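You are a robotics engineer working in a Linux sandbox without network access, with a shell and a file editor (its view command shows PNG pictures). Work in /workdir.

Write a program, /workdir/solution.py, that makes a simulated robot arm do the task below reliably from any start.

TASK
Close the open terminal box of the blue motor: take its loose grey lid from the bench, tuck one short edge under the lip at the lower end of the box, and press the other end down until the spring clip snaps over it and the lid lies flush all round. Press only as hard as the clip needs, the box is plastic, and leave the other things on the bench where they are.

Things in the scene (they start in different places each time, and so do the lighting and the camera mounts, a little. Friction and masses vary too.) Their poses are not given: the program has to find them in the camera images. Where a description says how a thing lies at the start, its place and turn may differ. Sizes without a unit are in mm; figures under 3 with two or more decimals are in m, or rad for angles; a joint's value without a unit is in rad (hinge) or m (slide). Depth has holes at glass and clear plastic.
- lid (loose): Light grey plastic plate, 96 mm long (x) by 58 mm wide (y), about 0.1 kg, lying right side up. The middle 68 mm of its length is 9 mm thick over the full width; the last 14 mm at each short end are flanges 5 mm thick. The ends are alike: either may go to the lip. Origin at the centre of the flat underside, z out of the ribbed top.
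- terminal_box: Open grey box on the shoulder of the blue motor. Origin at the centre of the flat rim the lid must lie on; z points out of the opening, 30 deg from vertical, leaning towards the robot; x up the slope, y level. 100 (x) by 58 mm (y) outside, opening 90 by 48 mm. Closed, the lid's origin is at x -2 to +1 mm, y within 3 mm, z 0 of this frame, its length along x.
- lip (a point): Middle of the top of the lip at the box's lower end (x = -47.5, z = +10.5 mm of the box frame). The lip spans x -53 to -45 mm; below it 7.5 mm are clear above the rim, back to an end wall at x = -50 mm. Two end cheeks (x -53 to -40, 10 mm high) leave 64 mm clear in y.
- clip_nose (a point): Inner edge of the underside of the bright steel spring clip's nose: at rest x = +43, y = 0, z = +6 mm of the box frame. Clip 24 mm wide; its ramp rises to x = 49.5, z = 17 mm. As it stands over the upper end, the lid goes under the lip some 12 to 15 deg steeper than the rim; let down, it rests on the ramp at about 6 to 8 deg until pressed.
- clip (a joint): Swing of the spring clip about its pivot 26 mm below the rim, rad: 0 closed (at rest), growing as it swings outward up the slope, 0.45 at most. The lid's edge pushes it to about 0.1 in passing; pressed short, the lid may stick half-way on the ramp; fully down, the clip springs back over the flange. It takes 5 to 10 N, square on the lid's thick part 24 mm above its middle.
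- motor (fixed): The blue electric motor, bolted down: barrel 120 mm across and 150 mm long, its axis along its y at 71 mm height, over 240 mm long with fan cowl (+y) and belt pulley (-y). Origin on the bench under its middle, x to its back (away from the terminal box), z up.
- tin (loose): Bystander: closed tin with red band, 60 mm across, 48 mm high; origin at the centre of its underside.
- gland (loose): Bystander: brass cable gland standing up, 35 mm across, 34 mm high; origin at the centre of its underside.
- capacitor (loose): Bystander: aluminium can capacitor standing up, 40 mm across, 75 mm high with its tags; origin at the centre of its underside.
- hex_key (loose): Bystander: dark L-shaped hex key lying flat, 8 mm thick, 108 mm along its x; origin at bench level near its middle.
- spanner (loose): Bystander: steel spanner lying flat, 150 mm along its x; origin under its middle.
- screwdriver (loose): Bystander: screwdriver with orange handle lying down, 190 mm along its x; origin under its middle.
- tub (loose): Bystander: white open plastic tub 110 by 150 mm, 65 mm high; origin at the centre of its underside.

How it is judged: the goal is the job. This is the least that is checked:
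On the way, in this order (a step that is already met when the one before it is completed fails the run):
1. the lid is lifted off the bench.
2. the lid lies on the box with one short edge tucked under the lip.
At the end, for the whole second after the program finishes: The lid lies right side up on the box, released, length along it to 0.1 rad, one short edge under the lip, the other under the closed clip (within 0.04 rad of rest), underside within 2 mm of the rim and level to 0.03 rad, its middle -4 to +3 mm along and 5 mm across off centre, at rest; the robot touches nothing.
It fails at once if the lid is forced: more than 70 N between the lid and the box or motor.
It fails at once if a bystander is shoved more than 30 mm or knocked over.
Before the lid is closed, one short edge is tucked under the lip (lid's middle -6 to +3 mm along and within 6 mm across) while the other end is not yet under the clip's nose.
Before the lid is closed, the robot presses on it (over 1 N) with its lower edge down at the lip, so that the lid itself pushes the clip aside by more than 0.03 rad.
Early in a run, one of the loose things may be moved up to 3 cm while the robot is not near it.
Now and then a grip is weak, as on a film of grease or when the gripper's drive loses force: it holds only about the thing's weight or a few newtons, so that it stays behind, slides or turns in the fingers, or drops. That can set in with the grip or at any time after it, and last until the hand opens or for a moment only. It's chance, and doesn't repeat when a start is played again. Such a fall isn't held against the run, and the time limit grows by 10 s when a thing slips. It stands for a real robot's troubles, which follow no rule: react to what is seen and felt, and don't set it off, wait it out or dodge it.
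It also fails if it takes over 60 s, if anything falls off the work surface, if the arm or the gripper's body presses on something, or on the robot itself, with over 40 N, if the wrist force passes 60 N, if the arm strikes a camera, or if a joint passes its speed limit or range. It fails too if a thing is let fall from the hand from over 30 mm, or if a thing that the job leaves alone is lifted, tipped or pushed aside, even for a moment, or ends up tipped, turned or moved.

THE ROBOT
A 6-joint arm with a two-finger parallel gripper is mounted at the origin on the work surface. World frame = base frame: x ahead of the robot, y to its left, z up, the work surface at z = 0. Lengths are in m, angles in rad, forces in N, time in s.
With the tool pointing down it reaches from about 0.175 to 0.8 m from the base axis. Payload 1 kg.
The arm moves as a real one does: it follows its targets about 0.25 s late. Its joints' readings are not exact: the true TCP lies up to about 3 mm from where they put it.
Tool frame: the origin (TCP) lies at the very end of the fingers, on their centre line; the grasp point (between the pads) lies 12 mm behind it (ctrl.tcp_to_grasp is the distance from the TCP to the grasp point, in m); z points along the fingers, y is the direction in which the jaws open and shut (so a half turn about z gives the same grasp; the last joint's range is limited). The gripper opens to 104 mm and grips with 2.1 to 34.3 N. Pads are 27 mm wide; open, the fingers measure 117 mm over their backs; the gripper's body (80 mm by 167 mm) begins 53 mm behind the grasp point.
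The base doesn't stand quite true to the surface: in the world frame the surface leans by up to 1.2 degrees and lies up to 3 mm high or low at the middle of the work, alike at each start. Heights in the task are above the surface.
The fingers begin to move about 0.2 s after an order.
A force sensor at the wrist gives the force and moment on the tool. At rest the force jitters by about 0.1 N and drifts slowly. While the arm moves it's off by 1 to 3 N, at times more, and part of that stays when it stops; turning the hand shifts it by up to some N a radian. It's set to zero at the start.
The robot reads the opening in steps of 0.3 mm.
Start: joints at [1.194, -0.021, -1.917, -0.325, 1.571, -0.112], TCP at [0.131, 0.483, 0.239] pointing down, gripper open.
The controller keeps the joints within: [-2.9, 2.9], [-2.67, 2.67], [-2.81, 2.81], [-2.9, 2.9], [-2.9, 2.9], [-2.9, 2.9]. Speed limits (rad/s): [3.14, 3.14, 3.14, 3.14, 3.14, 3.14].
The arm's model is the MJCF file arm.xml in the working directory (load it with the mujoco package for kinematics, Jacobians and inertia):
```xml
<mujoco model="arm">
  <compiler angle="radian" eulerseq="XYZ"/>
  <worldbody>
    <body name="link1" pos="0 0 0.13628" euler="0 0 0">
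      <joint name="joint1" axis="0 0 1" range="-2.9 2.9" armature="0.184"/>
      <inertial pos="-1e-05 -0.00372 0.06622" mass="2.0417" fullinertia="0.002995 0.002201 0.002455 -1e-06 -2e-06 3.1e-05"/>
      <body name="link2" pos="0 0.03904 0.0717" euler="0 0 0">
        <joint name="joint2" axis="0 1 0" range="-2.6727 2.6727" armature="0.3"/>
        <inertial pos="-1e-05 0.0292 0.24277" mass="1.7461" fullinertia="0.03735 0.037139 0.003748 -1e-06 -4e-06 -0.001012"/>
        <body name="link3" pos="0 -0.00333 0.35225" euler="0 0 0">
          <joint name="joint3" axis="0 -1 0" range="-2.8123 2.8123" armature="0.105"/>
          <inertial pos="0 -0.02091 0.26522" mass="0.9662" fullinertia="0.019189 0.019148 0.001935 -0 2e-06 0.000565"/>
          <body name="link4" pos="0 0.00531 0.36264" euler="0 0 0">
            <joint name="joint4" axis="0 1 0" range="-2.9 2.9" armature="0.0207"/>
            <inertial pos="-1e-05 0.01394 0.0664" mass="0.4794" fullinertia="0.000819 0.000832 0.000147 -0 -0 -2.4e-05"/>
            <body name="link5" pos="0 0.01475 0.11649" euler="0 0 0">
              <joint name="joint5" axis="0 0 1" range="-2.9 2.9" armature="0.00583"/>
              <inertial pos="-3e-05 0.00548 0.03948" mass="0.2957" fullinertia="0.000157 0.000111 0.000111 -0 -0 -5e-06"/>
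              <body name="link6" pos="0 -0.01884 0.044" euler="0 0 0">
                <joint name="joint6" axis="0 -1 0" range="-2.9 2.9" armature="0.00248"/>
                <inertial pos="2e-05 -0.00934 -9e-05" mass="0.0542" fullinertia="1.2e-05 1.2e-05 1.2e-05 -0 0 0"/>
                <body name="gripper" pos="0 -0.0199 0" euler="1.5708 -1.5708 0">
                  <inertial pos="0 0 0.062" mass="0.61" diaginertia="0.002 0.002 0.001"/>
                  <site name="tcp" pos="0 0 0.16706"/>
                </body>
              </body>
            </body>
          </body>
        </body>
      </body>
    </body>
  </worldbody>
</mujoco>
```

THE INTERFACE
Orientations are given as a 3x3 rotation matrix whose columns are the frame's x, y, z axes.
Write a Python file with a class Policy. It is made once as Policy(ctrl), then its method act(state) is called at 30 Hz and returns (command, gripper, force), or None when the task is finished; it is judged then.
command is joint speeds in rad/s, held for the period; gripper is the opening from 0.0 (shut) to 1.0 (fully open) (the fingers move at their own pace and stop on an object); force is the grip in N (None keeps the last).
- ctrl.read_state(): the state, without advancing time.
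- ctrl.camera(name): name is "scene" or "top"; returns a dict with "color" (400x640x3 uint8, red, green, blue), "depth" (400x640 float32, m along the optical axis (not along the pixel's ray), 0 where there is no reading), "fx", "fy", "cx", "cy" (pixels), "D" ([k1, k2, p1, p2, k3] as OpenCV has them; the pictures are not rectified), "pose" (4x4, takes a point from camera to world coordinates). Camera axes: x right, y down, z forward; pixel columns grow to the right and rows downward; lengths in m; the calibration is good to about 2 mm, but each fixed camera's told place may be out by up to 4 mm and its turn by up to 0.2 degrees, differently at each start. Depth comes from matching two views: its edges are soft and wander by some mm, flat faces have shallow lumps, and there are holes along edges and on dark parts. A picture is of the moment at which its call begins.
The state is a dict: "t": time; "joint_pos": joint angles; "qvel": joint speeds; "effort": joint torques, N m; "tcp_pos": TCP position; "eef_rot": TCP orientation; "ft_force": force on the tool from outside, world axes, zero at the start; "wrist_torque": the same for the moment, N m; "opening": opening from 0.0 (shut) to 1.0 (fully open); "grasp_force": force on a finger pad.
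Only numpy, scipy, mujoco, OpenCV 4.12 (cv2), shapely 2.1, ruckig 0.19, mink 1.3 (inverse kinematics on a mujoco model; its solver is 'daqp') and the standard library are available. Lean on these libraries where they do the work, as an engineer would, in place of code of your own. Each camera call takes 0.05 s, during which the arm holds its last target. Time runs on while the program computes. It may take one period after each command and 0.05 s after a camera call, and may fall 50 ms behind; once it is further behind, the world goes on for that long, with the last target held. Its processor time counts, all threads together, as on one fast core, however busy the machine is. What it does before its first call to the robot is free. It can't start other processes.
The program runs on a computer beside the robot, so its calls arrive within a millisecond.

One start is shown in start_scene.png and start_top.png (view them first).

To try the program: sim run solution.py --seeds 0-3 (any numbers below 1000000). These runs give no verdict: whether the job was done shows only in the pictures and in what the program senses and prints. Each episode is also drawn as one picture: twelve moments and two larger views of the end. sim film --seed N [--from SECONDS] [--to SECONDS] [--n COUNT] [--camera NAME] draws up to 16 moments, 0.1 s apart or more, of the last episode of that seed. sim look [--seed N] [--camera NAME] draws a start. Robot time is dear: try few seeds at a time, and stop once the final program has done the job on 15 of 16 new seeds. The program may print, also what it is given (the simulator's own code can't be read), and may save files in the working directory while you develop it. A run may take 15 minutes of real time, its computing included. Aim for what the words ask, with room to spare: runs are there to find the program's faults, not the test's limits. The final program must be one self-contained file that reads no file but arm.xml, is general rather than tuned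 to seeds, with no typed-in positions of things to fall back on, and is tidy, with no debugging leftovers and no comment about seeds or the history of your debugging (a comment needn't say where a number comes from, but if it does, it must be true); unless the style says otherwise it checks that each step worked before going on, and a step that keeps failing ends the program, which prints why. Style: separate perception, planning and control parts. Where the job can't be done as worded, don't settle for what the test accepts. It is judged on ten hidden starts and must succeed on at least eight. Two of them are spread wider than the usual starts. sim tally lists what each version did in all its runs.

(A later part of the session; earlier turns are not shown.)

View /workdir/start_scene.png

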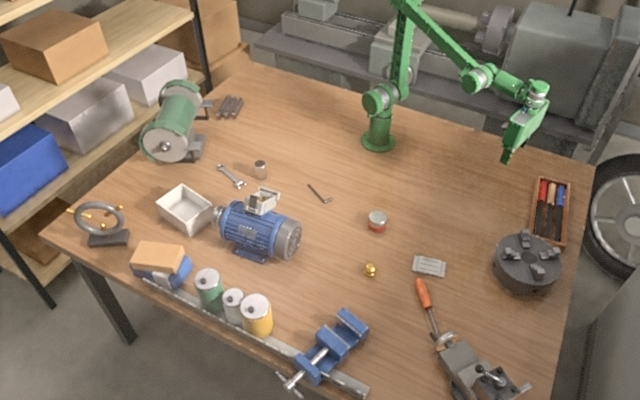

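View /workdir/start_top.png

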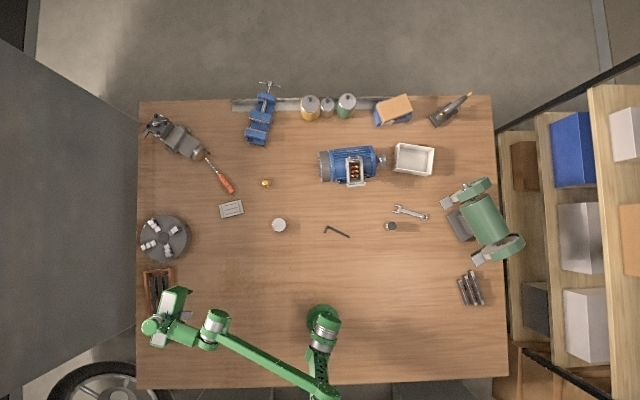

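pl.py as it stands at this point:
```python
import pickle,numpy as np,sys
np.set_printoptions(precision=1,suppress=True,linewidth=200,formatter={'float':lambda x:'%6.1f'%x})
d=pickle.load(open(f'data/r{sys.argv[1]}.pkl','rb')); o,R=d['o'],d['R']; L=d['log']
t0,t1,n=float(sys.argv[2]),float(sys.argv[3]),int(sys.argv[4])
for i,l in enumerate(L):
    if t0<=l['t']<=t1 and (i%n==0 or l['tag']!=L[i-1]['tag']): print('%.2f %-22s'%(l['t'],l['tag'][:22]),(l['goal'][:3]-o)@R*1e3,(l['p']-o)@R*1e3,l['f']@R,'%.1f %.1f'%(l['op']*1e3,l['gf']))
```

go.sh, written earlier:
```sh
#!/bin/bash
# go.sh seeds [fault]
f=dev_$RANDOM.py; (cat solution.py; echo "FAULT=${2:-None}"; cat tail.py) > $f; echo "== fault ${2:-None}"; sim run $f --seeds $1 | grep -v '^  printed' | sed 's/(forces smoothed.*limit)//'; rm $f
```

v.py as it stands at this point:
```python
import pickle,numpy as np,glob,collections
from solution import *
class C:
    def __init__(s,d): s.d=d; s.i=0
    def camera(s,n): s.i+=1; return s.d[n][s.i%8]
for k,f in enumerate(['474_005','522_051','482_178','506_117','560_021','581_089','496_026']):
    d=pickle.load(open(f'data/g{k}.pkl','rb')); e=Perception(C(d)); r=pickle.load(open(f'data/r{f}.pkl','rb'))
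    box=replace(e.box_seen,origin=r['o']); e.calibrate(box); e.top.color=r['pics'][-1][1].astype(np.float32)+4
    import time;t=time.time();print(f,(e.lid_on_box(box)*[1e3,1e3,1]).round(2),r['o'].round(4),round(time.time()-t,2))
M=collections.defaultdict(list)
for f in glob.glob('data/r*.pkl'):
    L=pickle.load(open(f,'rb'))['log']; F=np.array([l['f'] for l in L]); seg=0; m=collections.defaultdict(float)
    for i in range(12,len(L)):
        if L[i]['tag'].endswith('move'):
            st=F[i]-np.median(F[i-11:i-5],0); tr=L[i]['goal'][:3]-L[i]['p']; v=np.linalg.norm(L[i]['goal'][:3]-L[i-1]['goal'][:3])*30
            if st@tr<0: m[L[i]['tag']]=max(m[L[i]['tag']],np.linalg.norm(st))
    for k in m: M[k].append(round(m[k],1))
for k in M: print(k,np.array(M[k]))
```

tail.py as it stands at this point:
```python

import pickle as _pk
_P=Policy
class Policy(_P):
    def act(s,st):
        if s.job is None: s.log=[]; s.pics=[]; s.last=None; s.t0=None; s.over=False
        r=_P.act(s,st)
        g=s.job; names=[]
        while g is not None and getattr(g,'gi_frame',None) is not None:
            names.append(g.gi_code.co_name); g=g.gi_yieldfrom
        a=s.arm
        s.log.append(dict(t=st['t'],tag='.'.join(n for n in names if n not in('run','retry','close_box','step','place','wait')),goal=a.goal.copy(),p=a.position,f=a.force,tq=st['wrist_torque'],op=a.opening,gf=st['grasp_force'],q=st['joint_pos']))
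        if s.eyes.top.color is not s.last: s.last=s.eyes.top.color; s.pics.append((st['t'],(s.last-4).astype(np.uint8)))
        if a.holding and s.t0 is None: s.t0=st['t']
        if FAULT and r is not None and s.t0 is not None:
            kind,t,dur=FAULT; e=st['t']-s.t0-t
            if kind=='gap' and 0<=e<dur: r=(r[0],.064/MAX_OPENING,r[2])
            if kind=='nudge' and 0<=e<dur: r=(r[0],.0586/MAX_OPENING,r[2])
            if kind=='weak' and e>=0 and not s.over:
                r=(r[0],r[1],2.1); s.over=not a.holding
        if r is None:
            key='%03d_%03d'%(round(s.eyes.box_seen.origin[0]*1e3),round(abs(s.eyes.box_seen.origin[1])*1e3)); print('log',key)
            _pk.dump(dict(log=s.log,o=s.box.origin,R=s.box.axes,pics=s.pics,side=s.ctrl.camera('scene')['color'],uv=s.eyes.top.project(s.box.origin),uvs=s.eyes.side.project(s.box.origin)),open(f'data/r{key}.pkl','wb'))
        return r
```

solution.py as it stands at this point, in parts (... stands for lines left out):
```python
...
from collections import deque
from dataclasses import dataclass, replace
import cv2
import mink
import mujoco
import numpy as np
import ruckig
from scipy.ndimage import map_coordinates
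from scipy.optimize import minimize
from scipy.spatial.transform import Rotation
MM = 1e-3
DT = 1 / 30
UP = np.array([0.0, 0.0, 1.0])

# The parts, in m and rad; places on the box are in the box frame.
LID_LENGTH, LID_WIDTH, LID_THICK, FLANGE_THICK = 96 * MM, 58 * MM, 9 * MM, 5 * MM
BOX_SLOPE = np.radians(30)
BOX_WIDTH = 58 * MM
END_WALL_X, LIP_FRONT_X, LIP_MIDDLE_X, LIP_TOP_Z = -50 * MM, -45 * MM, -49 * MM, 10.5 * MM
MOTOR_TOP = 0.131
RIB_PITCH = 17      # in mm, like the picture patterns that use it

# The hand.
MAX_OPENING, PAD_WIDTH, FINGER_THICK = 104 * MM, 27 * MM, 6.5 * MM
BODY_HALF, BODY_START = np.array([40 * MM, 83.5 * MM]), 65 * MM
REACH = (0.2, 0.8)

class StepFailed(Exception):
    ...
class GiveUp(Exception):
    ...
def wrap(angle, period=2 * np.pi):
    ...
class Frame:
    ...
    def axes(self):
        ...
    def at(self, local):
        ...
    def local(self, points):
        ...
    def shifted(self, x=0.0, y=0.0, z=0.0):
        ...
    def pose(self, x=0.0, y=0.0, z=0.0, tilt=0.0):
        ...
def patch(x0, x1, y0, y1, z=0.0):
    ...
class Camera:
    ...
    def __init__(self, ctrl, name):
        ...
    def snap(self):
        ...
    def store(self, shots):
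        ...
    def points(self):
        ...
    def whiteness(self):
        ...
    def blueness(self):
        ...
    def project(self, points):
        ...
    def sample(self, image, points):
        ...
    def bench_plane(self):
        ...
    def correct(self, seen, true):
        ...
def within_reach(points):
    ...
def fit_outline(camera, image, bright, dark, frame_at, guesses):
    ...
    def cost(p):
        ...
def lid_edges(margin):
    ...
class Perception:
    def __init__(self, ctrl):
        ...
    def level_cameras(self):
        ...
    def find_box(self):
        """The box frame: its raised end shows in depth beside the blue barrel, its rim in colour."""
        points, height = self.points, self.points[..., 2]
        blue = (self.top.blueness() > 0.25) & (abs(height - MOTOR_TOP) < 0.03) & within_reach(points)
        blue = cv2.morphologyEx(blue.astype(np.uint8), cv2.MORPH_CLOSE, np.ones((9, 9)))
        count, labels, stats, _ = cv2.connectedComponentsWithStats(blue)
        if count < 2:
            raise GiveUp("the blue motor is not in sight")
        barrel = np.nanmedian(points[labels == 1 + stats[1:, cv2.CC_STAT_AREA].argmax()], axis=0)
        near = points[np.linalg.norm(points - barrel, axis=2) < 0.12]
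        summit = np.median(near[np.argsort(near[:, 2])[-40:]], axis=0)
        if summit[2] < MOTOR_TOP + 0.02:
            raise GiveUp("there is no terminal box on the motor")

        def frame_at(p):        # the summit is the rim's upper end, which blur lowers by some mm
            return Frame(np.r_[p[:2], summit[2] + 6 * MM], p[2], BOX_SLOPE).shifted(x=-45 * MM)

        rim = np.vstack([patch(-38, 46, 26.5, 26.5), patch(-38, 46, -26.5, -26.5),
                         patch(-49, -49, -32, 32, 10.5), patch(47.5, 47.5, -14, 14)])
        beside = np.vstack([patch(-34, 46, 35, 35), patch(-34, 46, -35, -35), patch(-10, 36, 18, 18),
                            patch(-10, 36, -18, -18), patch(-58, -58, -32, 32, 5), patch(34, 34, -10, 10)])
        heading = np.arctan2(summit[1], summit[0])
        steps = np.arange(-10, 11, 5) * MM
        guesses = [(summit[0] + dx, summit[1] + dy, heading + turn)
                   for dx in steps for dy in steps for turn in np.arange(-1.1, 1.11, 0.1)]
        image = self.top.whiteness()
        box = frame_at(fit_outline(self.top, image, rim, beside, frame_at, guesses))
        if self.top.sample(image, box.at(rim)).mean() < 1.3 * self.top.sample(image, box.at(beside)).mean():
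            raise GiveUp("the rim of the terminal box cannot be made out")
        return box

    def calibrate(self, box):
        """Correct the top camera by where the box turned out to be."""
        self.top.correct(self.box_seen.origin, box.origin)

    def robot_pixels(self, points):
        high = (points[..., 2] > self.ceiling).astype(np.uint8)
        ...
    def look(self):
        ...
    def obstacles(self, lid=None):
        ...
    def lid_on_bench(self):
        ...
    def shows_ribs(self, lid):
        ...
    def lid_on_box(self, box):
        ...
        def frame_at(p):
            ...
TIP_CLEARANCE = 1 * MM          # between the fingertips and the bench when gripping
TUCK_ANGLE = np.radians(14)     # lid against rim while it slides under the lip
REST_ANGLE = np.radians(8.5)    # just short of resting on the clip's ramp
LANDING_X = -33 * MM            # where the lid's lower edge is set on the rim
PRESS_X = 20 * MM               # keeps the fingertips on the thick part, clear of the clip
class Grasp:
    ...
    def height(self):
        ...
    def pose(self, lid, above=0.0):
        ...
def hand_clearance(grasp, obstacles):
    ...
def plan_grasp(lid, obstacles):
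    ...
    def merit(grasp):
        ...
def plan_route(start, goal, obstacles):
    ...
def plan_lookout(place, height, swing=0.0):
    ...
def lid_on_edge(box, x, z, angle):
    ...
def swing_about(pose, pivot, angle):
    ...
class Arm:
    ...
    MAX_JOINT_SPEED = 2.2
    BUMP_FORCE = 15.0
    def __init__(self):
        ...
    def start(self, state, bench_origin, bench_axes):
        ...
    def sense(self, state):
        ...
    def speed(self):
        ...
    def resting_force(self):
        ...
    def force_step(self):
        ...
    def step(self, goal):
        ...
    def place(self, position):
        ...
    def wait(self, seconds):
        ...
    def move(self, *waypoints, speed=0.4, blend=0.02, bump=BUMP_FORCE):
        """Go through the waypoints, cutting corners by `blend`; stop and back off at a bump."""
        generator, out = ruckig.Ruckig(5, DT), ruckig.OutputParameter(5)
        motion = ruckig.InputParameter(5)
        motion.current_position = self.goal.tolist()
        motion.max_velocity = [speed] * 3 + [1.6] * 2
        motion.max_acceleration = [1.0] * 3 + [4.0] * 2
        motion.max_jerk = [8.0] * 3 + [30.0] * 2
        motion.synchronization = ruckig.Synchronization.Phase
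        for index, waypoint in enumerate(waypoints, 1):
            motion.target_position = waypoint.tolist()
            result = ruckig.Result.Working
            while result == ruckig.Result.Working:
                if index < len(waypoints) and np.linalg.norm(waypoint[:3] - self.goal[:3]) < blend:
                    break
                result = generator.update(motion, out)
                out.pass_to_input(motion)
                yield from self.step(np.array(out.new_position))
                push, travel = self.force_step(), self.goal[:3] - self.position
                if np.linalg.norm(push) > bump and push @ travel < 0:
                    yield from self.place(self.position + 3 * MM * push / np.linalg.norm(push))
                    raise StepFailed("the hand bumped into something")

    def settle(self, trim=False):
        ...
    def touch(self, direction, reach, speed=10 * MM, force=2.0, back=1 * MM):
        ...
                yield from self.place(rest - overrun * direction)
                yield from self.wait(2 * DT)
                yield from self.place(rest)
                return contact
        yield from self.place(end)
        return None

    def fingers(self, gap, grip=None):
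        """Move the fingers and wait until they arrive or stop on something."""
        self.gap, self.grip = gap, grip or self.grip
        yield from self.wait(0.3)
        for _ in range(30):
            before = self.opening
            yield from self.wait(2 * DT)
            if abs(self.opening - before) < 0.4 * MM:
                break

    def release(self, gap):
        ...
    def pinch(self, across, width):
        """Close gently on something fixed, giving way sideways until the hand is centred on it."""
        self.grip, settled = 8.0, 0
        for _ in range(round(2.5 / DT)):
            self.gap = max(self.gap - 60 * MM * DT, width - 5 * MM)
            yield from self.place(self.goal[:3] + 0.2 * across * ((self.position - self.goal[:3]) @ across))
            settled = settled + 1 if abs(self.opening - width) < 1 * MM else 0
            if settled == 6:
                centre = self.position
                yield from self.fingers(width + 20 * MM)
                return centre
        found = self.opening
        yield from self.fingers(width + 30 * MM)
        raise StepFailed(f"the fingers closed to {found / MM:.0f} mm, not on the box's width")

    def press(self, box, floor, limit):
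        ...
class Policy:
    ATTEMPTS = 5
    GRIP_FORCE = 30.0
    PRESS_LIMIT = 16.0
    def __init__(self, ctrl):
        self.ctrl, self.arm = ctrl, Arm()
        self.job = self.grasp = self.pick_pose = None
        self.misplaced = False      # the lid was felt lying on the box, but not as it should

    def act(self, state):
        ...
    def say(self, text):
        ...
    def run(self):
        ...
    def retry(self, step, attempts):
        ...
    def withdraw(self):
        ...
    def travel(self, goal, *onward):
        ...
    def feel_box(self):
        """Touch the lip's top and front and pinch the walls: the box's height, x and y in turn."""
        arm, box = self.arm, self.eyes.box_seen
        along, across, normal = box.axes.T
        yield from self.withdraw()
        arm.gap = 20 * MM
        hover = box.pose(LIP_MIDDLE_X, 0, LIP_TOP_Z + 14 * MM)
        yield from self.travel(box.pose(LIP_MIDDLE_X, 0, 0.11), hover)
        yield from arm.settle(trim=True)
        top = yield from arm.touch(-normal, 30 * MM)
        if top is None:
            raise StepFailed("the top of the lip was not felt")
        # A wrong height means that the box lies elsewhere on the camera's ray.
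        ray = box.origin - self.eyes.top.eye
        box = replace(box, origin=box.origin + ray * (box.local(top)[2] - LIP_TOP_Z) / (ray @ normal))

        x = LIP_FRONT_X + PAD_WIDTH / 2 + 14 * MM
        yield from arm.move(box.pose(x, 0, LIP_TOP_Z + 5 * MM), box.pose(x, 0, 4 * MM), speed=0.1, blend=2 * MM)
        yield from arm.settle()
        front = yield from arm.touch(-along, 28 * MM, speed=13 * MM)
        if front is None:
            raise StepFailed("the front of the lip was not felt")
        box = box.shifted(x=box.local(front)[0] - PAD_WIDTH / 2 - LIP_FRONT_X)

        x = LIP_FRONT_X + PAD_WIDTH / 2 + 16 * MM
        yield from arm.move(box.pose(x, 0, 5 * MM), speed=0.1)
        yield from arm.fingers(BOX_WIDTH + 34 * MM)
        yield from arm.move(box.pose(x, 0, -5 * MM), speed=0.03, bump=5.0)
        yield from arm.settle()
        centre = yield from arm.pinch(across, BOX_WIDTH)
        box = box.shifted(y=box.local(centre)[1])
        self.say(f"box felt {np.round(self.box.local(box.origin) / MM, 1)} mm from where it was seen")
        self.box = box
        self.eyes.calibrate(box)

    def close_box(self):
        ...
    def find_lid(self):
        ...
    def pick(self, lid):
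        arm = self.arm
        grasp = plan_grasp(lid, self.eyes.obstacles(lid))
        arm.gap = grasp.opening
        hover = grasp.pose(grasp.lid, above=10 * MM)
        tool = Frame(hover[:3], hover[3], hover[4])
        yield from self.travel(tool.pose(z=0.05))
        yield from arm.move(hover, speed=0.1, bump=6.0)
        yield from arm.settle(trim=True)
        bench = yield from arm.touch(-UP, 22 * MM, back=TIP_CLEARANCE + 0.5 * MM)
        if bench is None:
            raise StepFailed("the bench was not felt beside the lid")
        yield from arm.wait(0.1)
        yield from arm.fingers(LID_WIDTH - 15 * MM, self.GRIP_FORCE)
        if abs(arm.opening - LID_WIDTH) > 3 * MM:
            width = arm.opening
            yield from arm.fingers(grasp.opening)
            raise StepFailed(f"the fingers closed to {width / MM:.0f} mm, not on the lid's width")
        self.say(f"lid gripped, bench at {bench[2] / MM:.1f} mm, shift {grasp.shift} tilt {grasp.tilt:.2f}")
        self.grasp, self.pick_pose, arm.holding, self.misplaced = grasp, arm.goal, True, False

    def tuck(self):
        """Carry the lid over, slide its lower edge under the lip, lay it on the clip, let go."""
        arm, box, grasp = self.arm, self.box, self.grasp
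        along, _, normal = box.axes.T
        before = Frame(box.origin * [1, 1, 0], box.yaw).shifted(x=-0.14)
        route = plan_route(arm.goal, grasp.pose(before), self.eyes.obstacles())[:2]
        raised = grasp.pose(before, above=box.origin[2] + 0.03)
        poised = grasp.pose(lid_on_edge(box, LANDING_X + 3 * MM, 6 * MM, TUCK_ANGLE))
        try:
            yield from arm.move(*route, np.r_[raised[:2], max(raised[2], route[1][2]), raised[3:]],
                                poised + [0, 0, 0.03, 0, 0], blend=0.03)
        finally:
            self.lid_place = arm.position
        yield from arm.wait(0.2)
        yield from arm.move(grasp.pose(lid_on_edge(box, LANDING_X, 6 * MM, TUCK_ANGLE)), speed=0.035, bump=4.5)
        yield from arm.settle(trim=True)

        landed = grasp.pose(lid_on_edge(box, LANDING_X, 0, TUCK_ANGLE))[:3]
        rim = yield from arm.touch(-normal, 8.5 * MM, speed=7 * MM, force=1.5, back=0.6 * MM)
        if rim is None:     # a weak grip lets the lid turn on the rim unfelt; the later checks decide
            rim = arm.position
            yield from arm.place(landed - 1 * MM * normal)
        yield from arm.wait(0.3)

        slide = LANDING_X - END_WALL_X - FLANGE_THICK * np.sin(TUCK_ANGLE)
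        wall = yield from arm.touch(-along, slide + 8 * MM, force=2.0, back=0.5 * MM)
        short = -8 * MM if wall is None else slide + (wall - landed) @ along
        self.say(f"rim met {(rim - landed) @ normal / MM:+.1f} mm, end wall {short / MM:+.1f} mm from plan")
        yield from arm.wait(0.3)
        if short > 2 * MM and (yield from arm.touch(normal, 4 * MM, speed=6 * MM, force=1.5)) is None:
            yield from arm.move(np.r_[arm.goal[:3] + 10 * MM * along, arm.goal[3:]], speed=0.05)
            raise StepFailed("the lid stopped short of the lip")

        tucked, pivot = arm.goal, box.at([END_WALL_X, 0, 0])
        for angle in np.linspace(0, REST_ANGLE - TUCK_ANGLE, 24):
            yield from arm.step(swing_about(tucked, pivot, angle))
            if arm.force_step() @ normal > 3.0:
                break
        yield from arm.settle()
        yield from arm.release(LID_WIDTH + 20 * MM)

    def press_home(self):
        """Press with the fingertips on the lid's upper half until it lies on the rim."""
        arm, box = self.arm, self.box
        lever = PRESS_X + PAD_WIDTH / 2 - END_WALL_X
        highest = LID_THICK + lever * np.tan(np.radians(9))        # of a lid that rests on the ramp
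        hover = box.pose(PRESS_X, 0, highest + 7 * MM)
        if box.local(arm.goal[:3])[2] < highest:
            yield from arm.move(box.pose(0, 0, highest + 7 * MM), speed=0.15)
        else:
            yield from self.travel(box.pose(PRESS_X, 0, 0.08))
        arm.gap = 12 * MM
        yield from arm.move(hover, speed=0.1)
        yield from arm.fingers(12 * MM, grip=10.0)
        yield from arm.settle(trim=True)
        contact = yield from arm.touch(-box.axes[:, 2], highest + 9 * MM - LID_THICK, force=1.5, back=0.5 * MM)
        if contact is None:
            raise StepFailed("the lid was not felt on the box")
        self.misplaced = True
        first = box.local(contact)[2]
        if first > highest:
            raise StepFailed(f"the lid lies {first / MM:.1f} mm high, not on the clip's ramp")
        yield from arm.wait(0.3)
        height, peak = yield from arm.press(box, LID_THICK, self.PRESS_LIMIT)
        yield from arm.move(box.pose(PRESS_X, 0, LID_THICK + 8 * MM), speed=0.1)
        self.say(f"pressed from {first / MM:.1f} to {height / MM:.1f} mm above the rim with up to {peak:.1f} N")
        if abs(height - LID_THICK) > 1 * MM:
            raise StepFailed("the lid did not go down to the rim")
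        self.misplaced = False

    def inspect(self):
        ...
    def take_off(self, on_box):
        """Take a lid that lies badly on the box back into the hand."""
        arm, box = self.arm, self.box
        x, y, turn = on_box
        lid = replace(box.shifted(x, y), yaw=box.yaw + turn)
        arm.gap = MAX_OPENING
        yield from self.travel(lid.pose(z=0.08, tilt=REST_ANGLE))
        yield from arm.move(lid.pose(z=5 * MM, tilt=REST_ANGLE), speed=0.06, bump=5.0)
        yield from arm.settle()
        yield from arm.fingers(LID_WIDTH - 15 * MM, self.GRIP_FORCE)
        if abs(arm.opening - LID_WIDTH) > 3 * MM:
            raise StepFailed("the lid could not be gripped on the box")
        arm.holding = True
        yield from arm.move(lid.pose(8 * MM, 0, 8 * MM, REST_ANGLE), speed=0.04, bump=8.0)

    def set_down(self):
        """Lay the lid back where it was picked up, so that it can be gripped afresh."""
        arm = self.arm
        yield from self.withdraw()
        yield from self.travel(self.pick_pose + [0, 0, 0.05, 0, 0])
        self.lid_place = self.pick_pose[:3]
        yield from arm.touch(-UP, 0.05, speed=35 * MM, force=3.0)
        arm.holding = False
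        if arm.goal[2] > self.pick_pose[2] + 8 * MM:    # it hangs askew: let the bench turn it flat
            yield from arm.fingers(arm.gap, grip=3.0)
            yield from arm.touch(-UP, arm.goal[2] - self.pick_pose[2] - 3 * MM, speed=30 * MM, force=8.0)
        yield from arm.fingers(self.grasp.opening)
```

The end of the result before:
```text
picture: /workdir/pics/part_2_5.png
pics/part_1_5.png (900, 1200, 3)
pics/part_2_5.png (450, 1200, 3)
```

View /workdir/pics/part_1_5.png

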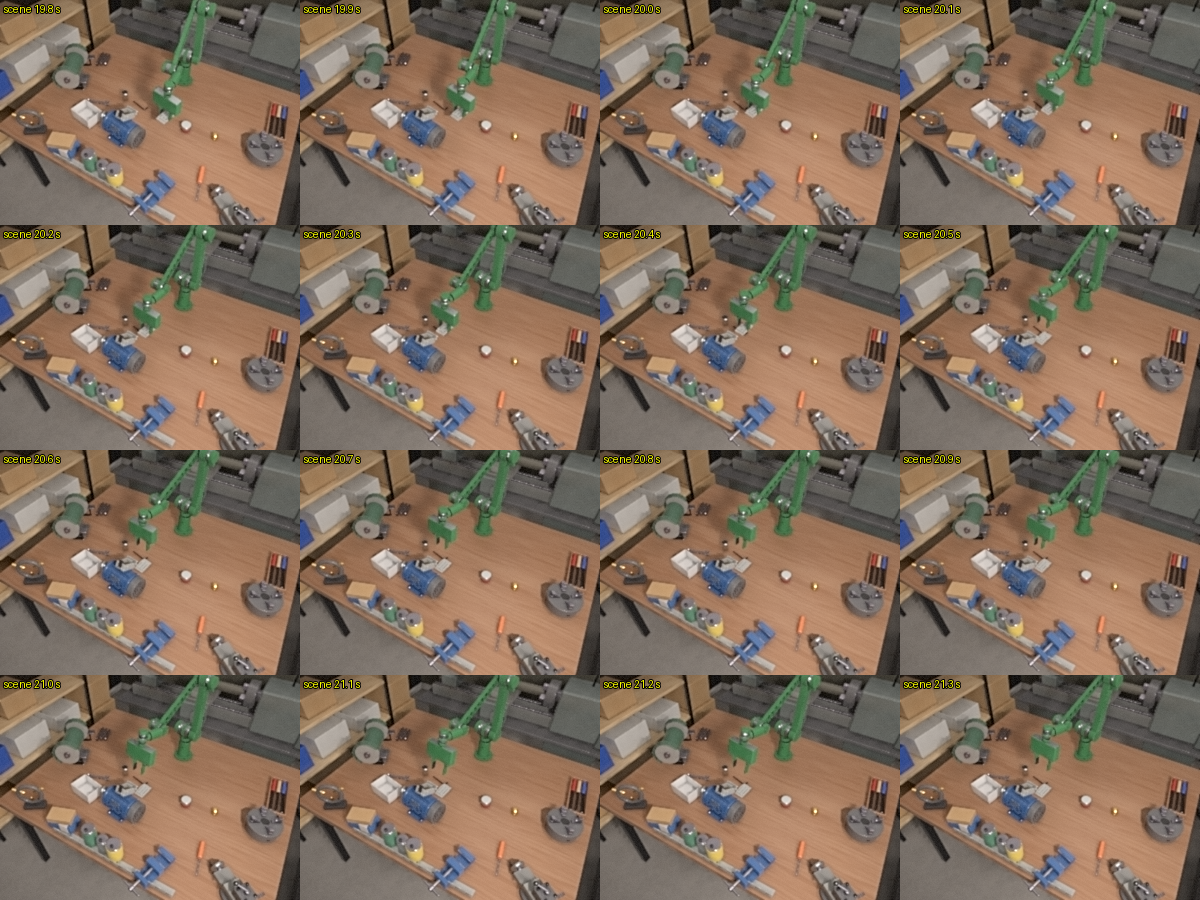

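```bash
cd /workdir; python - <<'E'
s=open('solution.py').read()
def rep(a,b,n=1):
    global s
    assert s.count(a)==n,(a,s.count(a)); s=s.replace(a,b)
def between(a,b,new):
    global s
    i=s.index(a); j=s.index(b,i); s=s[:i]+new+s[j:]
between('''        box = frame_at(fit_outline(self.top, image, rim''','''    def calibrate''','''        rough = fit_outline(self.top, image, rim, beside, frame_at, guesses)
        box = frame_at(rough)
        if self.top.sample(image, box.at(rim)).mean() < 1.3 * self.top.sample(image, box.at(beside)).mean():
            raise GiveUp("the rim of the terminal box cannot be made out")

        # Walls that face the camera widen the rim, so refine on the edges that face away from it.
        side = np.sign(box.local(self.top.eye)[1])
        rim, beside = ([patch(-16, 40, y * side, y * side) for y in pair] for pair in ((27, -26), (21, -32)))
        rim.append(patch(-49, -49, -30, 30, 10.5))
        beside.append(patch(-57, -57, -30, 30, 10.5))
        return frame_at(fit_outline(self.top, image, np.vstack(rim), np.vstack(beside), frame_at, [rough]))

''')
rep('''        yield from arm.move(box.pose(x, 0, LIP_TOP_Z + 5 * MM), box.pose(x, 0, 4 * MM), speed=0.1, blend=2 * MM)
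''','''        clear = LIP_TOP_Z + 9 * MM
        yield from arm.move(box.pose(LIP_MIDDLE_X, 0, clear), box.pose(x, 0, clear), box.pose(x, 0, 4 * MM),
                            speed=0.08, blend=2 * MM)
''')
rep('''                    raise StepFailed("the hand bumped''','''                    yield from self.wait(0.5)
                    raise StepFailed("the hand bumped''')
rep('self.grip, settled = 8.0, 0','self.grip, settled = 4.0, 0')
between('''        if rim is None:     # a weak''','''        slide = LANDING_X''','''        if rim is None or abs((rim - landed) @ normal + 0.5 * MM) > 1.7 * MM:
            self.say("the lid sits differently in the fingers; seating it on the rim")
            yield from self.reseat(landed - 8.5 * MM * normal)
        yield from arm.wait(0.3)

''')
rep('''        self.say(f"rim met {(rim - landed) @ normal / MM:+.1f} mm, end wall {short / MM:+.1f} mm from plan")''','''        self.say(f"slid in at {(arm.goal[:3] - landed) @ normal / MM:+.1f} mm height, "
                 f"stopped {short / MM:+.1f} mm from the planned end")''')
between('''        tucked, pivot = arm.goal''','''        yield from arm.settle()
        yield from arm.release''','''        yield from arm.swing(box.at([END_WALL_X, 0, 0]), REST_ANGLE - TUCK_ANGLE, normal)
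''')
rep('''    def press_home(self):''','''    def reseat(self, lowest):
        """Let the lid turn in a loose grip until it lies on the rim and the clip's top; grip it anew."""
        arm, box = self.arm, self.box
        normal = box.axes[:, 2]
        arm.grip = 3.0
        yield from arm.wait(0.4)
        yield from arm.touch(-normal, (arm.goal[:3] - lowest) @ normal, speed=8 * MM, force=3.0, back=0.5 * MM)
        arm.grip = self.GRIP_FORCE
        yield from arm.wait(0.3)
        lying = np.arctan2(CLIP_TOP_Z, CLIP_TOP_X - LANDING_X)
        yield from arm.swing(box.at([LANDING_X, 0, 0]), TUCK_ANGLE - lying, normal)

    def press_home(self):''')
rep('''    def fingers(self, gap, grip=None):''','''    def swing(self, pivot, angle, normal):
        """Tilt slowly about a point, stopping early if something pushes back along `normal`."""
        start = self.goal
        for part in np.linspace(0, angle, 2 + round(abs(angle) / (0.12 * DT))):
            yield from self.step(swing_about(start, pivot, part))
            if self.force_step() @ normal > 3.0:
                break

    def fingers(self, gap, grip=None):''')
rep('MOTOR_TOP = 0.131\n','CLIP_TOP_X, CLIP_TOP_Z = 49.5 * MM, 17 * MM\nMOTOR_TOP = 0.131\n')
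rep('''        self.grasp, self.pick_pose, arm.holding, self.misplaced = grasp, arm.goal, True, False
''','''        self.first_place = self.first_place or grasp.lid
        self.grasp, arm.holding, self.misplaced = grasp, True, False
''')
rep('self.grasp = self.pick_pose = None','self.grasp = self.first_place = None')
rep('''        arm.holding = True
        yield from arm.move(lid.pose(8''','''        self.grasp, arm.holding = replace(self.grasp, shift=0.0, tilt=0.0), True
        yield from arm.move(lid.pose(8''')
i=s.index('    def set_down'); s=s[:i]+'''    def set_down(self):
        """Lay the lid where it first lay, a flat and free spot, so that it can be gripped afresh."""
        arm, rest = self.arm, self.grasp.pose(self.first_place)
        yield from self.withdraw()
        yield from self.travel(rest + [0, 0, 0.045, 0, 0])
        self.lid_place = rest[:3]
        yield from arm.touch(-UP, 0.05, speed=30 * MM, force=3.0)
        if arm.goal[2] > rest[2] + 8 * MM:      # it hangs askew: let the bench turn it flat
            arm.grip = 3.0
            yield from arm.wait(0.3)
            yield from arm.touch(-UP, arm.goal[2] - rest[2] - 3 * MM, speed=25 * MM, force=8.0)
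        yield from arm.release(self.grasp.opening)
'''
open('solution.py','w').write(s)
E
cat > v.py <<'E'
import pickle,numpy as np,glob,collections
from solution import *
class C:
    def __init__(s,d): s.d=d; s.i=0
    def camera(s,n): s.i+=1; return s.d[n][s.i%8]
for k,f in enumerate(['474_005','522_051','482_178','506_117','560_021','581_089','496_026']):
    d=pickle.load(open(f'data/g{k}.pkl','rb')); e=Perception(C(d)); r=pickle.load(open(f'data/r{f}.pkl','rb'))
    box=replace(e.box_seen,origin=r['o']); e.calibrate(box); e.top.color=r['pics'][-1][1].astype(np.float32)+4
    print(f,(e.lid_on_box(box)*[1e3,1e3,1]).round(2),r['o'].round(4),round(e.box_seen.yaw,3),round(np.arctan2(r['R'][1,0],r['R'][0,0]),3))
E
python v.py
```

```text
474_005 [-2.07 -0.92 -0.01] [ 0.4717 -0.0074  0.1614] -0.334 -0.344
522_051 [-2.55 -1.35 -0.  ] [0.5253 0.0527 0.1615] -0.298 -0.298
482_178 [-2.13 -0.04  0.04] [ 0.4766 -0.1828  0.1614] -0.309 -0.3
506_117 [-2.25 -1.29  0.02] [ 0.5049 -0.1179  0.1609] 0.025 0.059
560_021 [-2.86 -0.54  0.02] [ 0.5649 -0.0298  0.1616] 0.294 0.311
581_089 [-1.99 -0.28  0.  ] [ 0.5825 -0.0909  0.1614] -0.169 -0.153
496_026 [-1.92  0.89  0.01] [ 0.4997 -0.025   0.1612] -0.092 -0.084
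```

```bash
cd /workdir; python - <<'E'
s=open('solution.py').read()
def rep(a,b,n=1):
    global s
    assert s.count(a)==n,(a,s.count(a)); s=s.replace(a,b)
def between(a,b,new):
    global s
    i=s.index(a); j=s.index(b,i); s=s[:i]+new+s[j:]
rep('''        rough = fit_outline(self.top, image, rim, beside, frame_at, guesses)
        box = frame_at(rough)
''','''        box = frame_at(fit_outline(self.top, image, rim, beside, frame_at, guesses))
''')
between('''        # Walls that face''','''    def calibrate''','''        # Walls that face the camera widen the rim, so take y from the edges that face away from it.
        side = np.sign(box.local(self.top.eye)[1])
        rim, beside = (np.vstack([patch(-16, 40, y * side, y * side) for y in pair])
                       for pair in ((27, -26), (21, -32)))
        return max((box.shifted(y=y) for y in np.linspace(-5, 5, 41) * MM),
                   key=lambda b: (self.top.sample(image, b.at(rim)) - self.top.sample(image, b.at(beside))).sum())

''')
open('solution.py','w').write(s)
s=open('tail.py').read()
s=s.replace("class Policy(_P):\n","""class Policy(_P):
    def tuck(s):
        if FAULT and FAULT[0]=='pose' and not getattr(s,'done',0):
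            s.done=1; s.grasp=replace(s.grasp,tilt=s.grasp.tilt+np.radians(FAULT[1]),shift=s.grasp.shift+FAULT[2]*MM)
        yield from _P.tuck(s)
""").replace("if r is None:\n","if r is None or 59.9<st['t']<59.94:\n")
open('tail.py','w').write(s)
E
python v.py; ./go.sh 7-7 "('weak',0,0)";  ./go.sh 5-5 "('gap',2.0,.3)"; ./go.sh 8-8 "('pose',6,0)"; ./go.sh 9-9 "('pose',-6,0)"; ./go.sh 10-10 "('pose',0,-14)"; ./go.sh 11-11 "('gap',2.3,.3)"
```

```text
474_005 [-2.   -1.05  0.  ] [ 0.4717 -0.0074  0.1614] -0.344 -0.344
522_051 [-2.71 -1.33 -0.  ] [0.5253 0.0527 0.1615] -0.299 -0.298
482_178 [-2.1   0.04  0.03] [ 0.4766 -0.1828  0.1614] -0.298 -0.3
506_117 [-3.63 -0.28 -0.02] [ 0.5049 -0.1179  0.1609] 0.061 0.059
560_021 [-1.67 -0.26  0.  ] [ 0.5649 -0.0298  0.1616] 0.311 0.311
581_089 [-1.79 -0.07 -0.01] [ 0.5825 -0.0909  0.1614] -0.152 -0.153
496_026 [-1.25  0.99  0.  ] [ 0.4997 -0.025   0.1612] -0.085 -0.084
== fault ('weak',0,0)
seed 7: ran (38.88 s, 0.17 s of it while the program computed)
  peaks : {'wrist_N': 11.4, 'joint_speed': 0.64}
     11.9 s  box felt [ 1.   2.  -4.2] mm from where it was seen
     18.7 s  lid gripped, bench at 0.1 mm, shift 0.0 tilt 0.00
     27.8 s  slid in at -1.1 mm height, stopped -2.6 mm from the planned end
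     36.0 s  pressed from 15.4 to 9.0 mm above the rim with up to 5.3 N
     37.5 s  lid seen -1.3 mm along and +0.3 mm across the box, turned +0.00 rad
     37.5 s  the box is closed
    log 624_113
seed 7 drawn, picture: /workdir/pics/film_27_7.png
1 run
== fault ('gap',2.0,.3)
seed 5: ran (69.42 s, 0.18 s of it while the program computed)
  peaks : {'wrist_N': 14.61, 'joint_speed': 0.66}
     11.3 s  box felt [2.7 0.  0.8] mm from where it was seen
     18.4 s  lid gripped, bench at 0.2 mm, shift 0.0 tilt 0.00
     21.0 s  failed: the lid slipped out of the fingers
     27.1 s  lid gripped, bench at -0.4 mm, shift 0.0 tilt 0.00
     34.3 s  slid in at -1.3 mm height, stopped +4.1 mm from the planned end
     36.0 s  failed: the lid stopped short of the lip
     48.6 s  lid gripped, bench at 0.3 mm, shift 0.0 tilt 0.00
     54.1 s  the lid sits differently in the fingers; seating it on the rim
     58.3 s  slid in at +5.4 mm height, stopped -0.7 mm from the planned end
    log 580_091
     66.5 s  pressed from 16.6 to 9.0 mm above the rim with up to 5.4 N
     68.1 s  lid seen -1.8 mm along and +0.1 mm across the box, turned -0.01 rad
     68.1 s  the box is closed
    log 580_091
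seed 5 drawn, picture: /workdir/pics/film_28_5.png
1 run
== fault ('pose',6,0)
seed 8: ran (40.12 s, 0.17 s of it while the program computed)
  peaks : {'wrist_N': 12.32, 'joint_speed': 0.63}
     11.6 s  box felt [ 1.   1.6 -0.7] mm from where it was seen
     18.6 s  lid gripped, bench at 0.3 mm, shift 0.0 tilt 0.00
     24.3 s  the lid sits differently in the fingers; seating it on the rim
     28.9 s  slid in at -0.4 mm height, stopped +0.2 mm from the planned end
     37.2 s  pressed from 16.9 to 8.9 mm above the rim with up to 5.5 N
     38.8 s  lid seen -1.9 mm along and -1.9 mm across the box, turned -0.01 rad
     38.8 s  the box is closed
    log 607_070
seed 8 drawn, picture: /workdir/pics/film_29_8.png
1 run
== fault ('pose',-6,0)
seed 9: ran (40.05 s, 0.2 s of it while the program computed)
  peaks : {'wrist_N': 9.24, 'joint_speed': 0.52}
     11.7 s  box felt [-2.5 -1.2  4. ] mm from where it was seen
     18.5 s  lid gripped, bench at -0.8 mm, shift 0.0 tilt 0.00
     24.7 s  the lid sits differently in the fingers; seating it on the rim
     28.9 s  slid in at -2.0 mm height, stopped -1.2 mm from the planned end
     37.1 s  pressed from 17.3 to 8.8 mm above the rim with up to 5.4 N
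     38.7 s  lid seen -1.8 mm along and -0.2 mm across the box, turned +0.00 rad
     38.7 s  the box is closed
    log 653_155
seed 9 drawn, picture: /workdir/pics/film_30_9.png
1 run
== fault ('pose',0,-14)
seed 10: ran (38.43 s, 0.17 s of it while the program computed)
  peaks : {'wrist_N': 13.51, 'joint_speed': 0.68}
     11.9 s  box felt [ 0.   0.1 -3.3] mm from where it was seen
     18.6 s  lid gripped, bench at -0.5 mm, shift 0.0 tilt 0.00
     23.9 s  the lid sits differently in the fingers; seating it on the rim
     27.6 s  slid in at -7.2 mm height, stopped +14.8 mm from the planned end
     35.5 s  pressed from 16.9 to 8.9 mm above the rim with up to 5.3 N
     37.1 s  lid seen -1.5 mm along and +0.1 mm across the box, turned +0.00 rad
     37.1 s  the box is closed
    log 499_164
seed 10 drawn, picture: /workdir/pics/film_31_10.png
1 run
== fault ('gap',2.3,.3)
seed 11: ran (46.29 s, 0.21 s of it while the program computed)
  peaks : {'wrist_N': 15.19, 'joint_speed': 0.67}
     11.4 s  box felt [ 5.2  2.3 -0.8] mm from where it was seen
     18.7 s  lid gripped, bench at 2.3 mm, shift -0.01 tilt 0.21
     21.6 s  failed: the lid slipped out of the fingers
     27.0 s  lid gripped, bench at 5.6 mm, shift 0.0 tilt 0.00
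     30.7 s  the lid sits differently in the fingers; seating it on the rim
     35.2 s  slid in at +3.8 mm height, stopped -1.4 mm from the planned end
     43.2 s  pressed from 17.2 to 9.1 mm above the rim with up to 5.2 N
     44.9 s  lid seen -2.4 mm along and -0.2 mm across the box, turned -0.00 rad
     44.9 s  the box is closed
    log 492_175
seed 11 drawn, picture: /workdir/pics/film_32_11.png
1 run
```

```bash
cd /workdir; cat > pics.py <<'E'
import pickle,numpy as np,sys,cv2
T=[]
for f in sys.argv[1:]:
    d=pickle.load(open(f'data/r{f}.pkl','rb'))
    r=[cv2.resize(im[110:290,150:450,::-1],None,fx=1.8,fy=1.8,interpolation=cv2.INTER_CUBIC) for t,im in d['pics']][-3:]
    print([round(t,1) for t,im in d['pics']])
    while len(r)<3: r.append(r[0]*0)
    T.append(np.hstack(r))
cv2.imwrite('pics/a.png',np.vstack(T))
E
python pics.py 492_175 580_091; python pl.py 492_175 25 27.5 3;  python pl.py 580_091 48.5 58.5 6
```

View /workdir/pics/a.png

```text
[0.0, 14.0, 22.8, 44.8]
[0.0, 13.5, 22.2, 43.9, 68.0]
25.01 pick.settle            [-204.5  -21.0  -55.2] [-199.2  -21.5  -46.9] [  -2.3    0.7    0.9] 70.1 0.0
25.11 pick.settle            [-204.5  -21.0  -55.2] [-201.9  -21.4  -51.3] [  -1.9    1.2    0.2] 70.1 0.0
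25.21 pick.settle            [-204.5  -21.0  -55.2] [-203.3  -21.4  -53.5] [  -1.7    1.6    1.0] 70.1 0.0
25.31 pick.settle            [-204.5  -21.0  -55.2] [-203.9  -21.4  -54.5] [  -1.6    1.0    1.3] 70.1 0.0
25.41 pick.settle            [-204.5  -21.0  -55.2] [-204.2  -21.3  -54.9] [  -1.7    1.5    1.0] 70.1 0.0
25.51 pick.settle            [-204.5  -21.0  -55.2] [-204.4  -21.2  -55.2] [  -1.8    1.2    1.0] 70.1 0.0
25.57 pick.touch             [-204.7  -21.0  -55.5] [-204.5  -21.1  -55.2] [  -1.6    1.6    1.3] 70.1 0.0
25.61 pick.touch             [-204.9  -21.0  -55.8] [-204.5  -21.1  -55.3] [  -1.7    1.3    1.1] 70.1 0.0
25.71 pick.touch             [-205.4  -21.0  -56.7] [-204.6  -21.0  -55.4] [  -1.5    1.8    1.2] 70.1 0.0
25.81 pick.touch             [-205.9  -21.0  -57.6] [-204.8  -21.0  -55.8] [  -1.4    1.7    1.1] 70.1 0.0
25.91 pick.touch             [-206.4  -21.0  -58.4] [-205.3  -20.9  -56.4] [  -1.6    1.4    1.2] 70.1 0.0
26.01 pick.touch             [-206.9  -21.0  -59.3] [-205.7  -20.9  -57.2] [  -1.7    1.4    0.8] 70.1 0.0
26.11 pick.touch             [-207.4  -21.0  -60.2] [-206.2  -20.9  -58.0] [  -1.7    1.9    1.3] 70.1 0.0
26.21 pick.touch             [-207.9  -21.0  -61.0] [-206.7  -20.9  -58.8] [  -1.4    1.7    1.3] 70.1 0.1
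26.31 pick.touch             [-208.4  -21.0  -61.9] [-207.0  -20.9  -59.6] [  -1.4    1.2    2.0] 70.1 0.3
26.41 pick.touch             [-205.2  -21.0  -56.4] [-206.8  -20.7  -60.4] [  -0.2    1.6    5.0] 70.1 2.0
26.51 pick                   [-206.5  -21.0  -58.6] [-206.8  -20.6  -60.3] [   0.8    1.5    4.5] 70.1 1.9
26.61 pick.fingers           [-206.5  -21.0  -58.6] [-207.4  -20.9  -59.5] [  -0.8    1.5    1.6] 70.1 0.4
26.71 pick.fingers           [-206.5  -21.0  -58.6] [-207.4  -20.9  -59.3] [  -1.5    1.6    1.3] 70.1 0.2
26.81 pick.fingers           [-206.5  -21.0  -58.6] [-207.3  -20.9  -59.1] [  -1.5    1.5    1.0] 70.1 0.2
26.91 pick.fingers           [-206.5  -21.0  -58.6] [-207.4  -21.3  -58.9] [  -1.6    1.6    0.8] 57.9 30.0
26.98 tuck.tuck.move         [-206.5  -21.0  -58.6] [-207.5  -21.3  -58.9] [  -2.1    1.5    0.6] 57.9 30.0
27.01 tuck.tuck.move         [-206.3  -21.0  -58.3] [-207.5  -21.3  -58.9] [  -1.9    1.6    0.5] 57.9 30.0
27.11 tuck.tuck.move         [-203.5  -21.0  -53.4] [-207.5  -21.2  -58.8] [  -2.2    1.5    0.2] 57.9 30.0
27.21 tuck.tuck.move         [-195.7  -21.0  -40.0] [-207.2  -21.0  -58.1] [  -2.4    1.5   -0.2] 57.9 29.9
27.31 tuck.tuck.move         [-183.6  -21.0  -18.9] [-205.4  -20.2  -54.2] [  -2.1    0.8   -0.4] 57.9 29.9
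27.41 tuck.tuck.move         [-170.1  -21.0    4.4] [-201.0  -20.4  -45.0] [  -3.1    1.5   -0.7] 57.9 29.9
48.58 pick.fingers           [-196.9  419.3  -70.7] [-198.2  419.3  -71.4] [   3.0   -1.1   -1.8] 57.9 30.0
48.65 tuck.tuck.move         [-196.8  419.3  -70.6] [-198.1  419.1  -71.4] [   2.5   -1.3   -2.0] 57.9 30.0
48.78 tuck.tuck.move         [-193.8  419.3  -65.4] [-198.0  418.8  -71.4] [   1.8   -1.2   -2.3] 57.9 30.0
48.98 tuck.tuck.move         [-173.9  419.3  -30.8] [-195.3  418.1  -67.0] [   1.0   -1.3   -3.2] 57.9 30.0
49.18 tuck.tuck.move         [-149.0  419.3   12.3] [-181.4  417.8  -42.3] [   2.9    0.8   -2.4] 57.9 10.4
49.38 tuck.tuck.move         [-145.3  403.1   29.0] [-158.3  418.2   -4.2] [   3.2   -1.5   -2.1] 57.4 30.0
49.58 tuck.tuck.move         [-146.5  348.1   29.8] [-148.8  410.2   22.6] [   3.1    0.1   -2.8] 57.4 30.0
49.78 tuck.tuck.move         [-144.5  268.6   28.6] [-147.1  366.9   29.1] [   1.2    0.5   -0.7] 57.4 30.0
49.98 tuck.tuck.move         [-142.3  188.0   27.3] [-143.7  297.0   29.1] [   4.1    0.3   -1.8] 57.4 30.0
50.18 tuck.tuck.move         [-140.1  107.5   26.1] [-140.5  218.0   27.5] [  -0.4   -1.0   -2.1] 57.4 30.0
50.38 tuck.tuck.move         [-139.3   36.8   25.6] [-137.5  136.0   25.6] [   1.4   -0.4   -1.7] 57.4 30.0
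50.58 tuck.tuck.move         [-137.2    3.5   31.4] [-137.1   63.7   25.2] [   2.3   -0.9   -3.7] 57.4 30.0
50.78 tuck.tuck.move         [-120.4    0.5   64.4] [-136.6   19.3   30.5] [   3.5   -1.0   -3.3] 57.4 30.0
50.98 tuck.tuck.move         [-100.8   -1.6   90.4] [-126.9    4.6   53.5] [   1.9   -0.6   -2.6] 57.4 30.0
51.18 tuck.tuck.move         [ -66.9   -1.1   79.7] [-107.2   -0.1   79.0] [   2.4   -1.5   -1.9] 57.4 30.0
51.38 tuck.tuck.move         [ -27.3    0.4   64.2] [ -75.5   -1.3   81.0] [   1.4    0.3   -1.4] 57.4 30.0
51.58 tuck.tuck.move         [  11.7    1.9   49.0] [ -39.0   -0.9   67.9] [   0.4   -0.7    0.6] 57.4 30.0
51.78 tuck.tuck.move         [  31.0    0.2   44.5] [  -1.5   -0.3   52.9] [  -2.0   -0.3   -1.3] 57.4 30.0
51.88 tuck.tuck              [  31.3   -0.0   44.6] [  13.0   -0.3   48.5] [  -0.7   -0.8   -1.5] 57.4 30.0
51.98 tuck.tuck              [  31.3   -0.0   44.6] [  22.1   -0.1   46.5] [  -1.5   -0.3   -0.8] 57.4 30.0
52.08 tuck.tuck.move         [  31.3   -0.0   44.5] [  26.8   -0.0   45.8] [  -1.2   -1.2   -0.2] 57.4 30.0
52.18 tuck.tuck.move         [  30.0   -0.0   42.6] [  29.3    0.0   45.5] [  -1.5   -0.8   -0.9] 57.4 30.0
52.38 tuck.tuck.move         [  26.0   -0.0   36.9] [  30.0   -0.0   43.4] [  -1.1   -0.6   -0.6] 57.4 30.0
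52.58 tuck.tuck.move         [  22.0   -0.0   31.1] [  28.3   -0.2   39.1] [  -2.2   -0.7   -0.7] 57.4 30.0
52.78 tuck.tuck.move         [  18.0    0.0   25.3] [  23.8   -0.2   33.1] [  -1.6   -0.7   -0.3] 57.4 30.0
52.98 tuck.tuck.move         [  14.0    0.0   19.6] [  19.5   -0.2   27.2] [  -2.0   -0.7   -1.3] 57.4 30.0
53.12 tuck.tuck.settle       [  13.3   -0.0   18.6] [  16.7   -0.1   23.4] [  -1.2   -1.4   -0.3] 57.4 30.0
53.18 tuck.tuck.settle       [  13.3   -0.0   18.6] [  15.5   -0.1   21.6] [  -1.4   -1.0   -0.5] 57.4 30.0
53.38 tuck.tuck.settle       [  13.3   -0.0   18.6] [  13.7   -0.1   19.1] [  -1.0   -1.1   -0.6] 57.4 30.0
53.58 tuck.tuck.touch        [  13.3   -0.0   18.3] [  13.3   -0.1   18.6] [  -1.3   -0.8   -0.4] 57.4 30.0
53.78 tuck.tuck.touch        [  13.3   -0.0   16.9] [  13.1   -0.1   18.2] [  -1.1   -0.8   -0.4] 57.4 30.0
53.98 tuck.tuck.touch        [  13.3   -0.0   19.6] [  12.8   -0.0   17.4] [  -1.0   -1.1    1.8] 57.4 30.0
54.08 tuck.tuck.reseat       [  13.3   -0.0   18.1] [  12.9   -0.0   17.2] [  -0.8   -1.0    2.1] 57.4 30.0
54.18 tuck.tuck.reseat       [  13.3   -0.0   18.1] [  12.4   -0.1   16.7] [  -1.1   -0.8   -0.2] 58.2 3.0
54.38 tuck.tuck.reseat       [  13.3   -0.0   18.1] [  12.6   -0.1   17.1] [  -1.1   -0.8   -0.8] 58.2 3.0
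54.48 tuck.tuck.reseat.touch [  13.3   -0.0   17.9] [  12.8   -0.1   17.4] [  -1.3   -1.0   -0.4] 58.2 3.0
54.58 tuck.tuck.reseat.touch [  13.3   -0.0   17.1] [  13.0   -0.1   17.6] [  -1.3   -0.7   -0.8] 58.2 3.0
54.78 tuck.tuck.reseat.touch [  13.3   -0.0   15.5] [  13.1   -0.2   17.7] [  -1.1   -1.1   -0.3] 58.2 3.0
54.98 tuck.tuck.reseat.touch [  13.3   -0.0   13.9] [  13.4   -0.2   16.5] [  -1.3   -0.7    0.3] 58.2 3.0
55.18 tuck.tuck.reseat.touch [  13.3   -0.0   18.9] [  14.0   -0.1   15.4] [  -2.3   -1.1    3.7] 58.2 3.0
55.28 tuck.tuck.reseat       [  13.3   -0.0   16.1] [  14.1   -0.2   15.3] [  -2.2   -1.3    3.6] 58.2 3.0
55.38 tuck.tuck.reseat       [  13.3   -0.0   16.1] [  13.9   -0.1   15.4] [  -1.1   -0.9    0.7] 57.4 30.0
55.58 tuck.tuck.reseat.swing [  13.3   -0.0   16.1] [  13.1   -0.1   15.3] [  -1.1   -1.2    0.6] 57.4 30.0
55.78 tuck.tuck.reseat.swing [  13.0   -0.0   17.1] [  12.8   -0.0   15.6] [  -1.5   -0.9   -1.1] 57.4 30.0
55.98 tuck.tuck              [  12.6   -0.0   18.0] [  13.3    0.4   17.4] [  -1.4   -1.0   -0.4] 57.4 30.0
56.18 tuck.tuck              [  12.6   -0.0   18.0] [  12.7    0.5   17.6] [  -1.8   -1.0   -0.6] 57.4 30.0
56.28 tuck.tuck.touch        [  12.3   -0.0   18.0] [  12.6    0.3   17.7] [  -1.6   -0.9   -0.7] 57.4 30.0
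56.38 tuck.tuck.touch        [  11.3   -0.0   18.0] [  12.5    0.2   17.8] [  -1.4   -1.0   -0.7] 57.4 30.0
56.58 tuck.tuck.touch        [   9.3   -0.0   18.0] [  11.6    0.0   17.8] [  -1.0   -1.2   -0.5] 57.4 30.0
56.78 tuck.tuck.touch        [   7.3   -0.0   18.0] [   9.8   -0.0   17.8] [  -1.3   -0.9   -0.4] 57.4 30.0
56.98 tuck.tuck.touch        [   5.3   -0.0   18.0] [   7.8   -0.0   17.8] [  -0.9   -0.8   -0.6] 57.4 30.0
57.18 tuck.tuck.touch        [   3.3   -0.0   18.0] [   5.8   -0.0   17.8] [  -1.3   -0.8   -0.5] 57.4 30.0
57.38 tuck.tuck.touch        [   1.3   -0.0   18.0] [   3.9   -0.0   17.8] [  -1.7   -0.9   -0.7] 57.4 30.0
57.58 tuck.tuck.touch        [  -0.7   -0.0   18.0] [   1.9    0.0   17.8] [  -1.7   -1.2   -0.8] 57.4 30.0
57.78 tuck.tuck.touch        [  -2.7   -0.0   18.0] [  -0.1    0.0   17.8] [  -1.3   -0.9   -0.4] 57.4 30.0
57.98 tuck.tuck.touch        [  -4.7   -0.0   18.0] [  -2.2   -0.0   17.8] [  -1.4   -1.0   -0.5] 57.4 30.0
58.18 tuck.tuck.touch        [   0.5   -0.0   18.0] [  -3.2   -0.0   18.4] [   0.8   -0.8   -1.1] 57.4 30.0
58.32 tuck.tuck              [  -2.7   -0.0   18.0] [  -3.3   -0.0   18.7] [   1.8   -0.6   -0.5] 57.4 30.0
58.38 tuck.tuck              [  -2.7   -0.0   18.0] [  -3.1   -0.0   18.1] [   1.0   -0.8   -0.7] 57.4 30.0
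```

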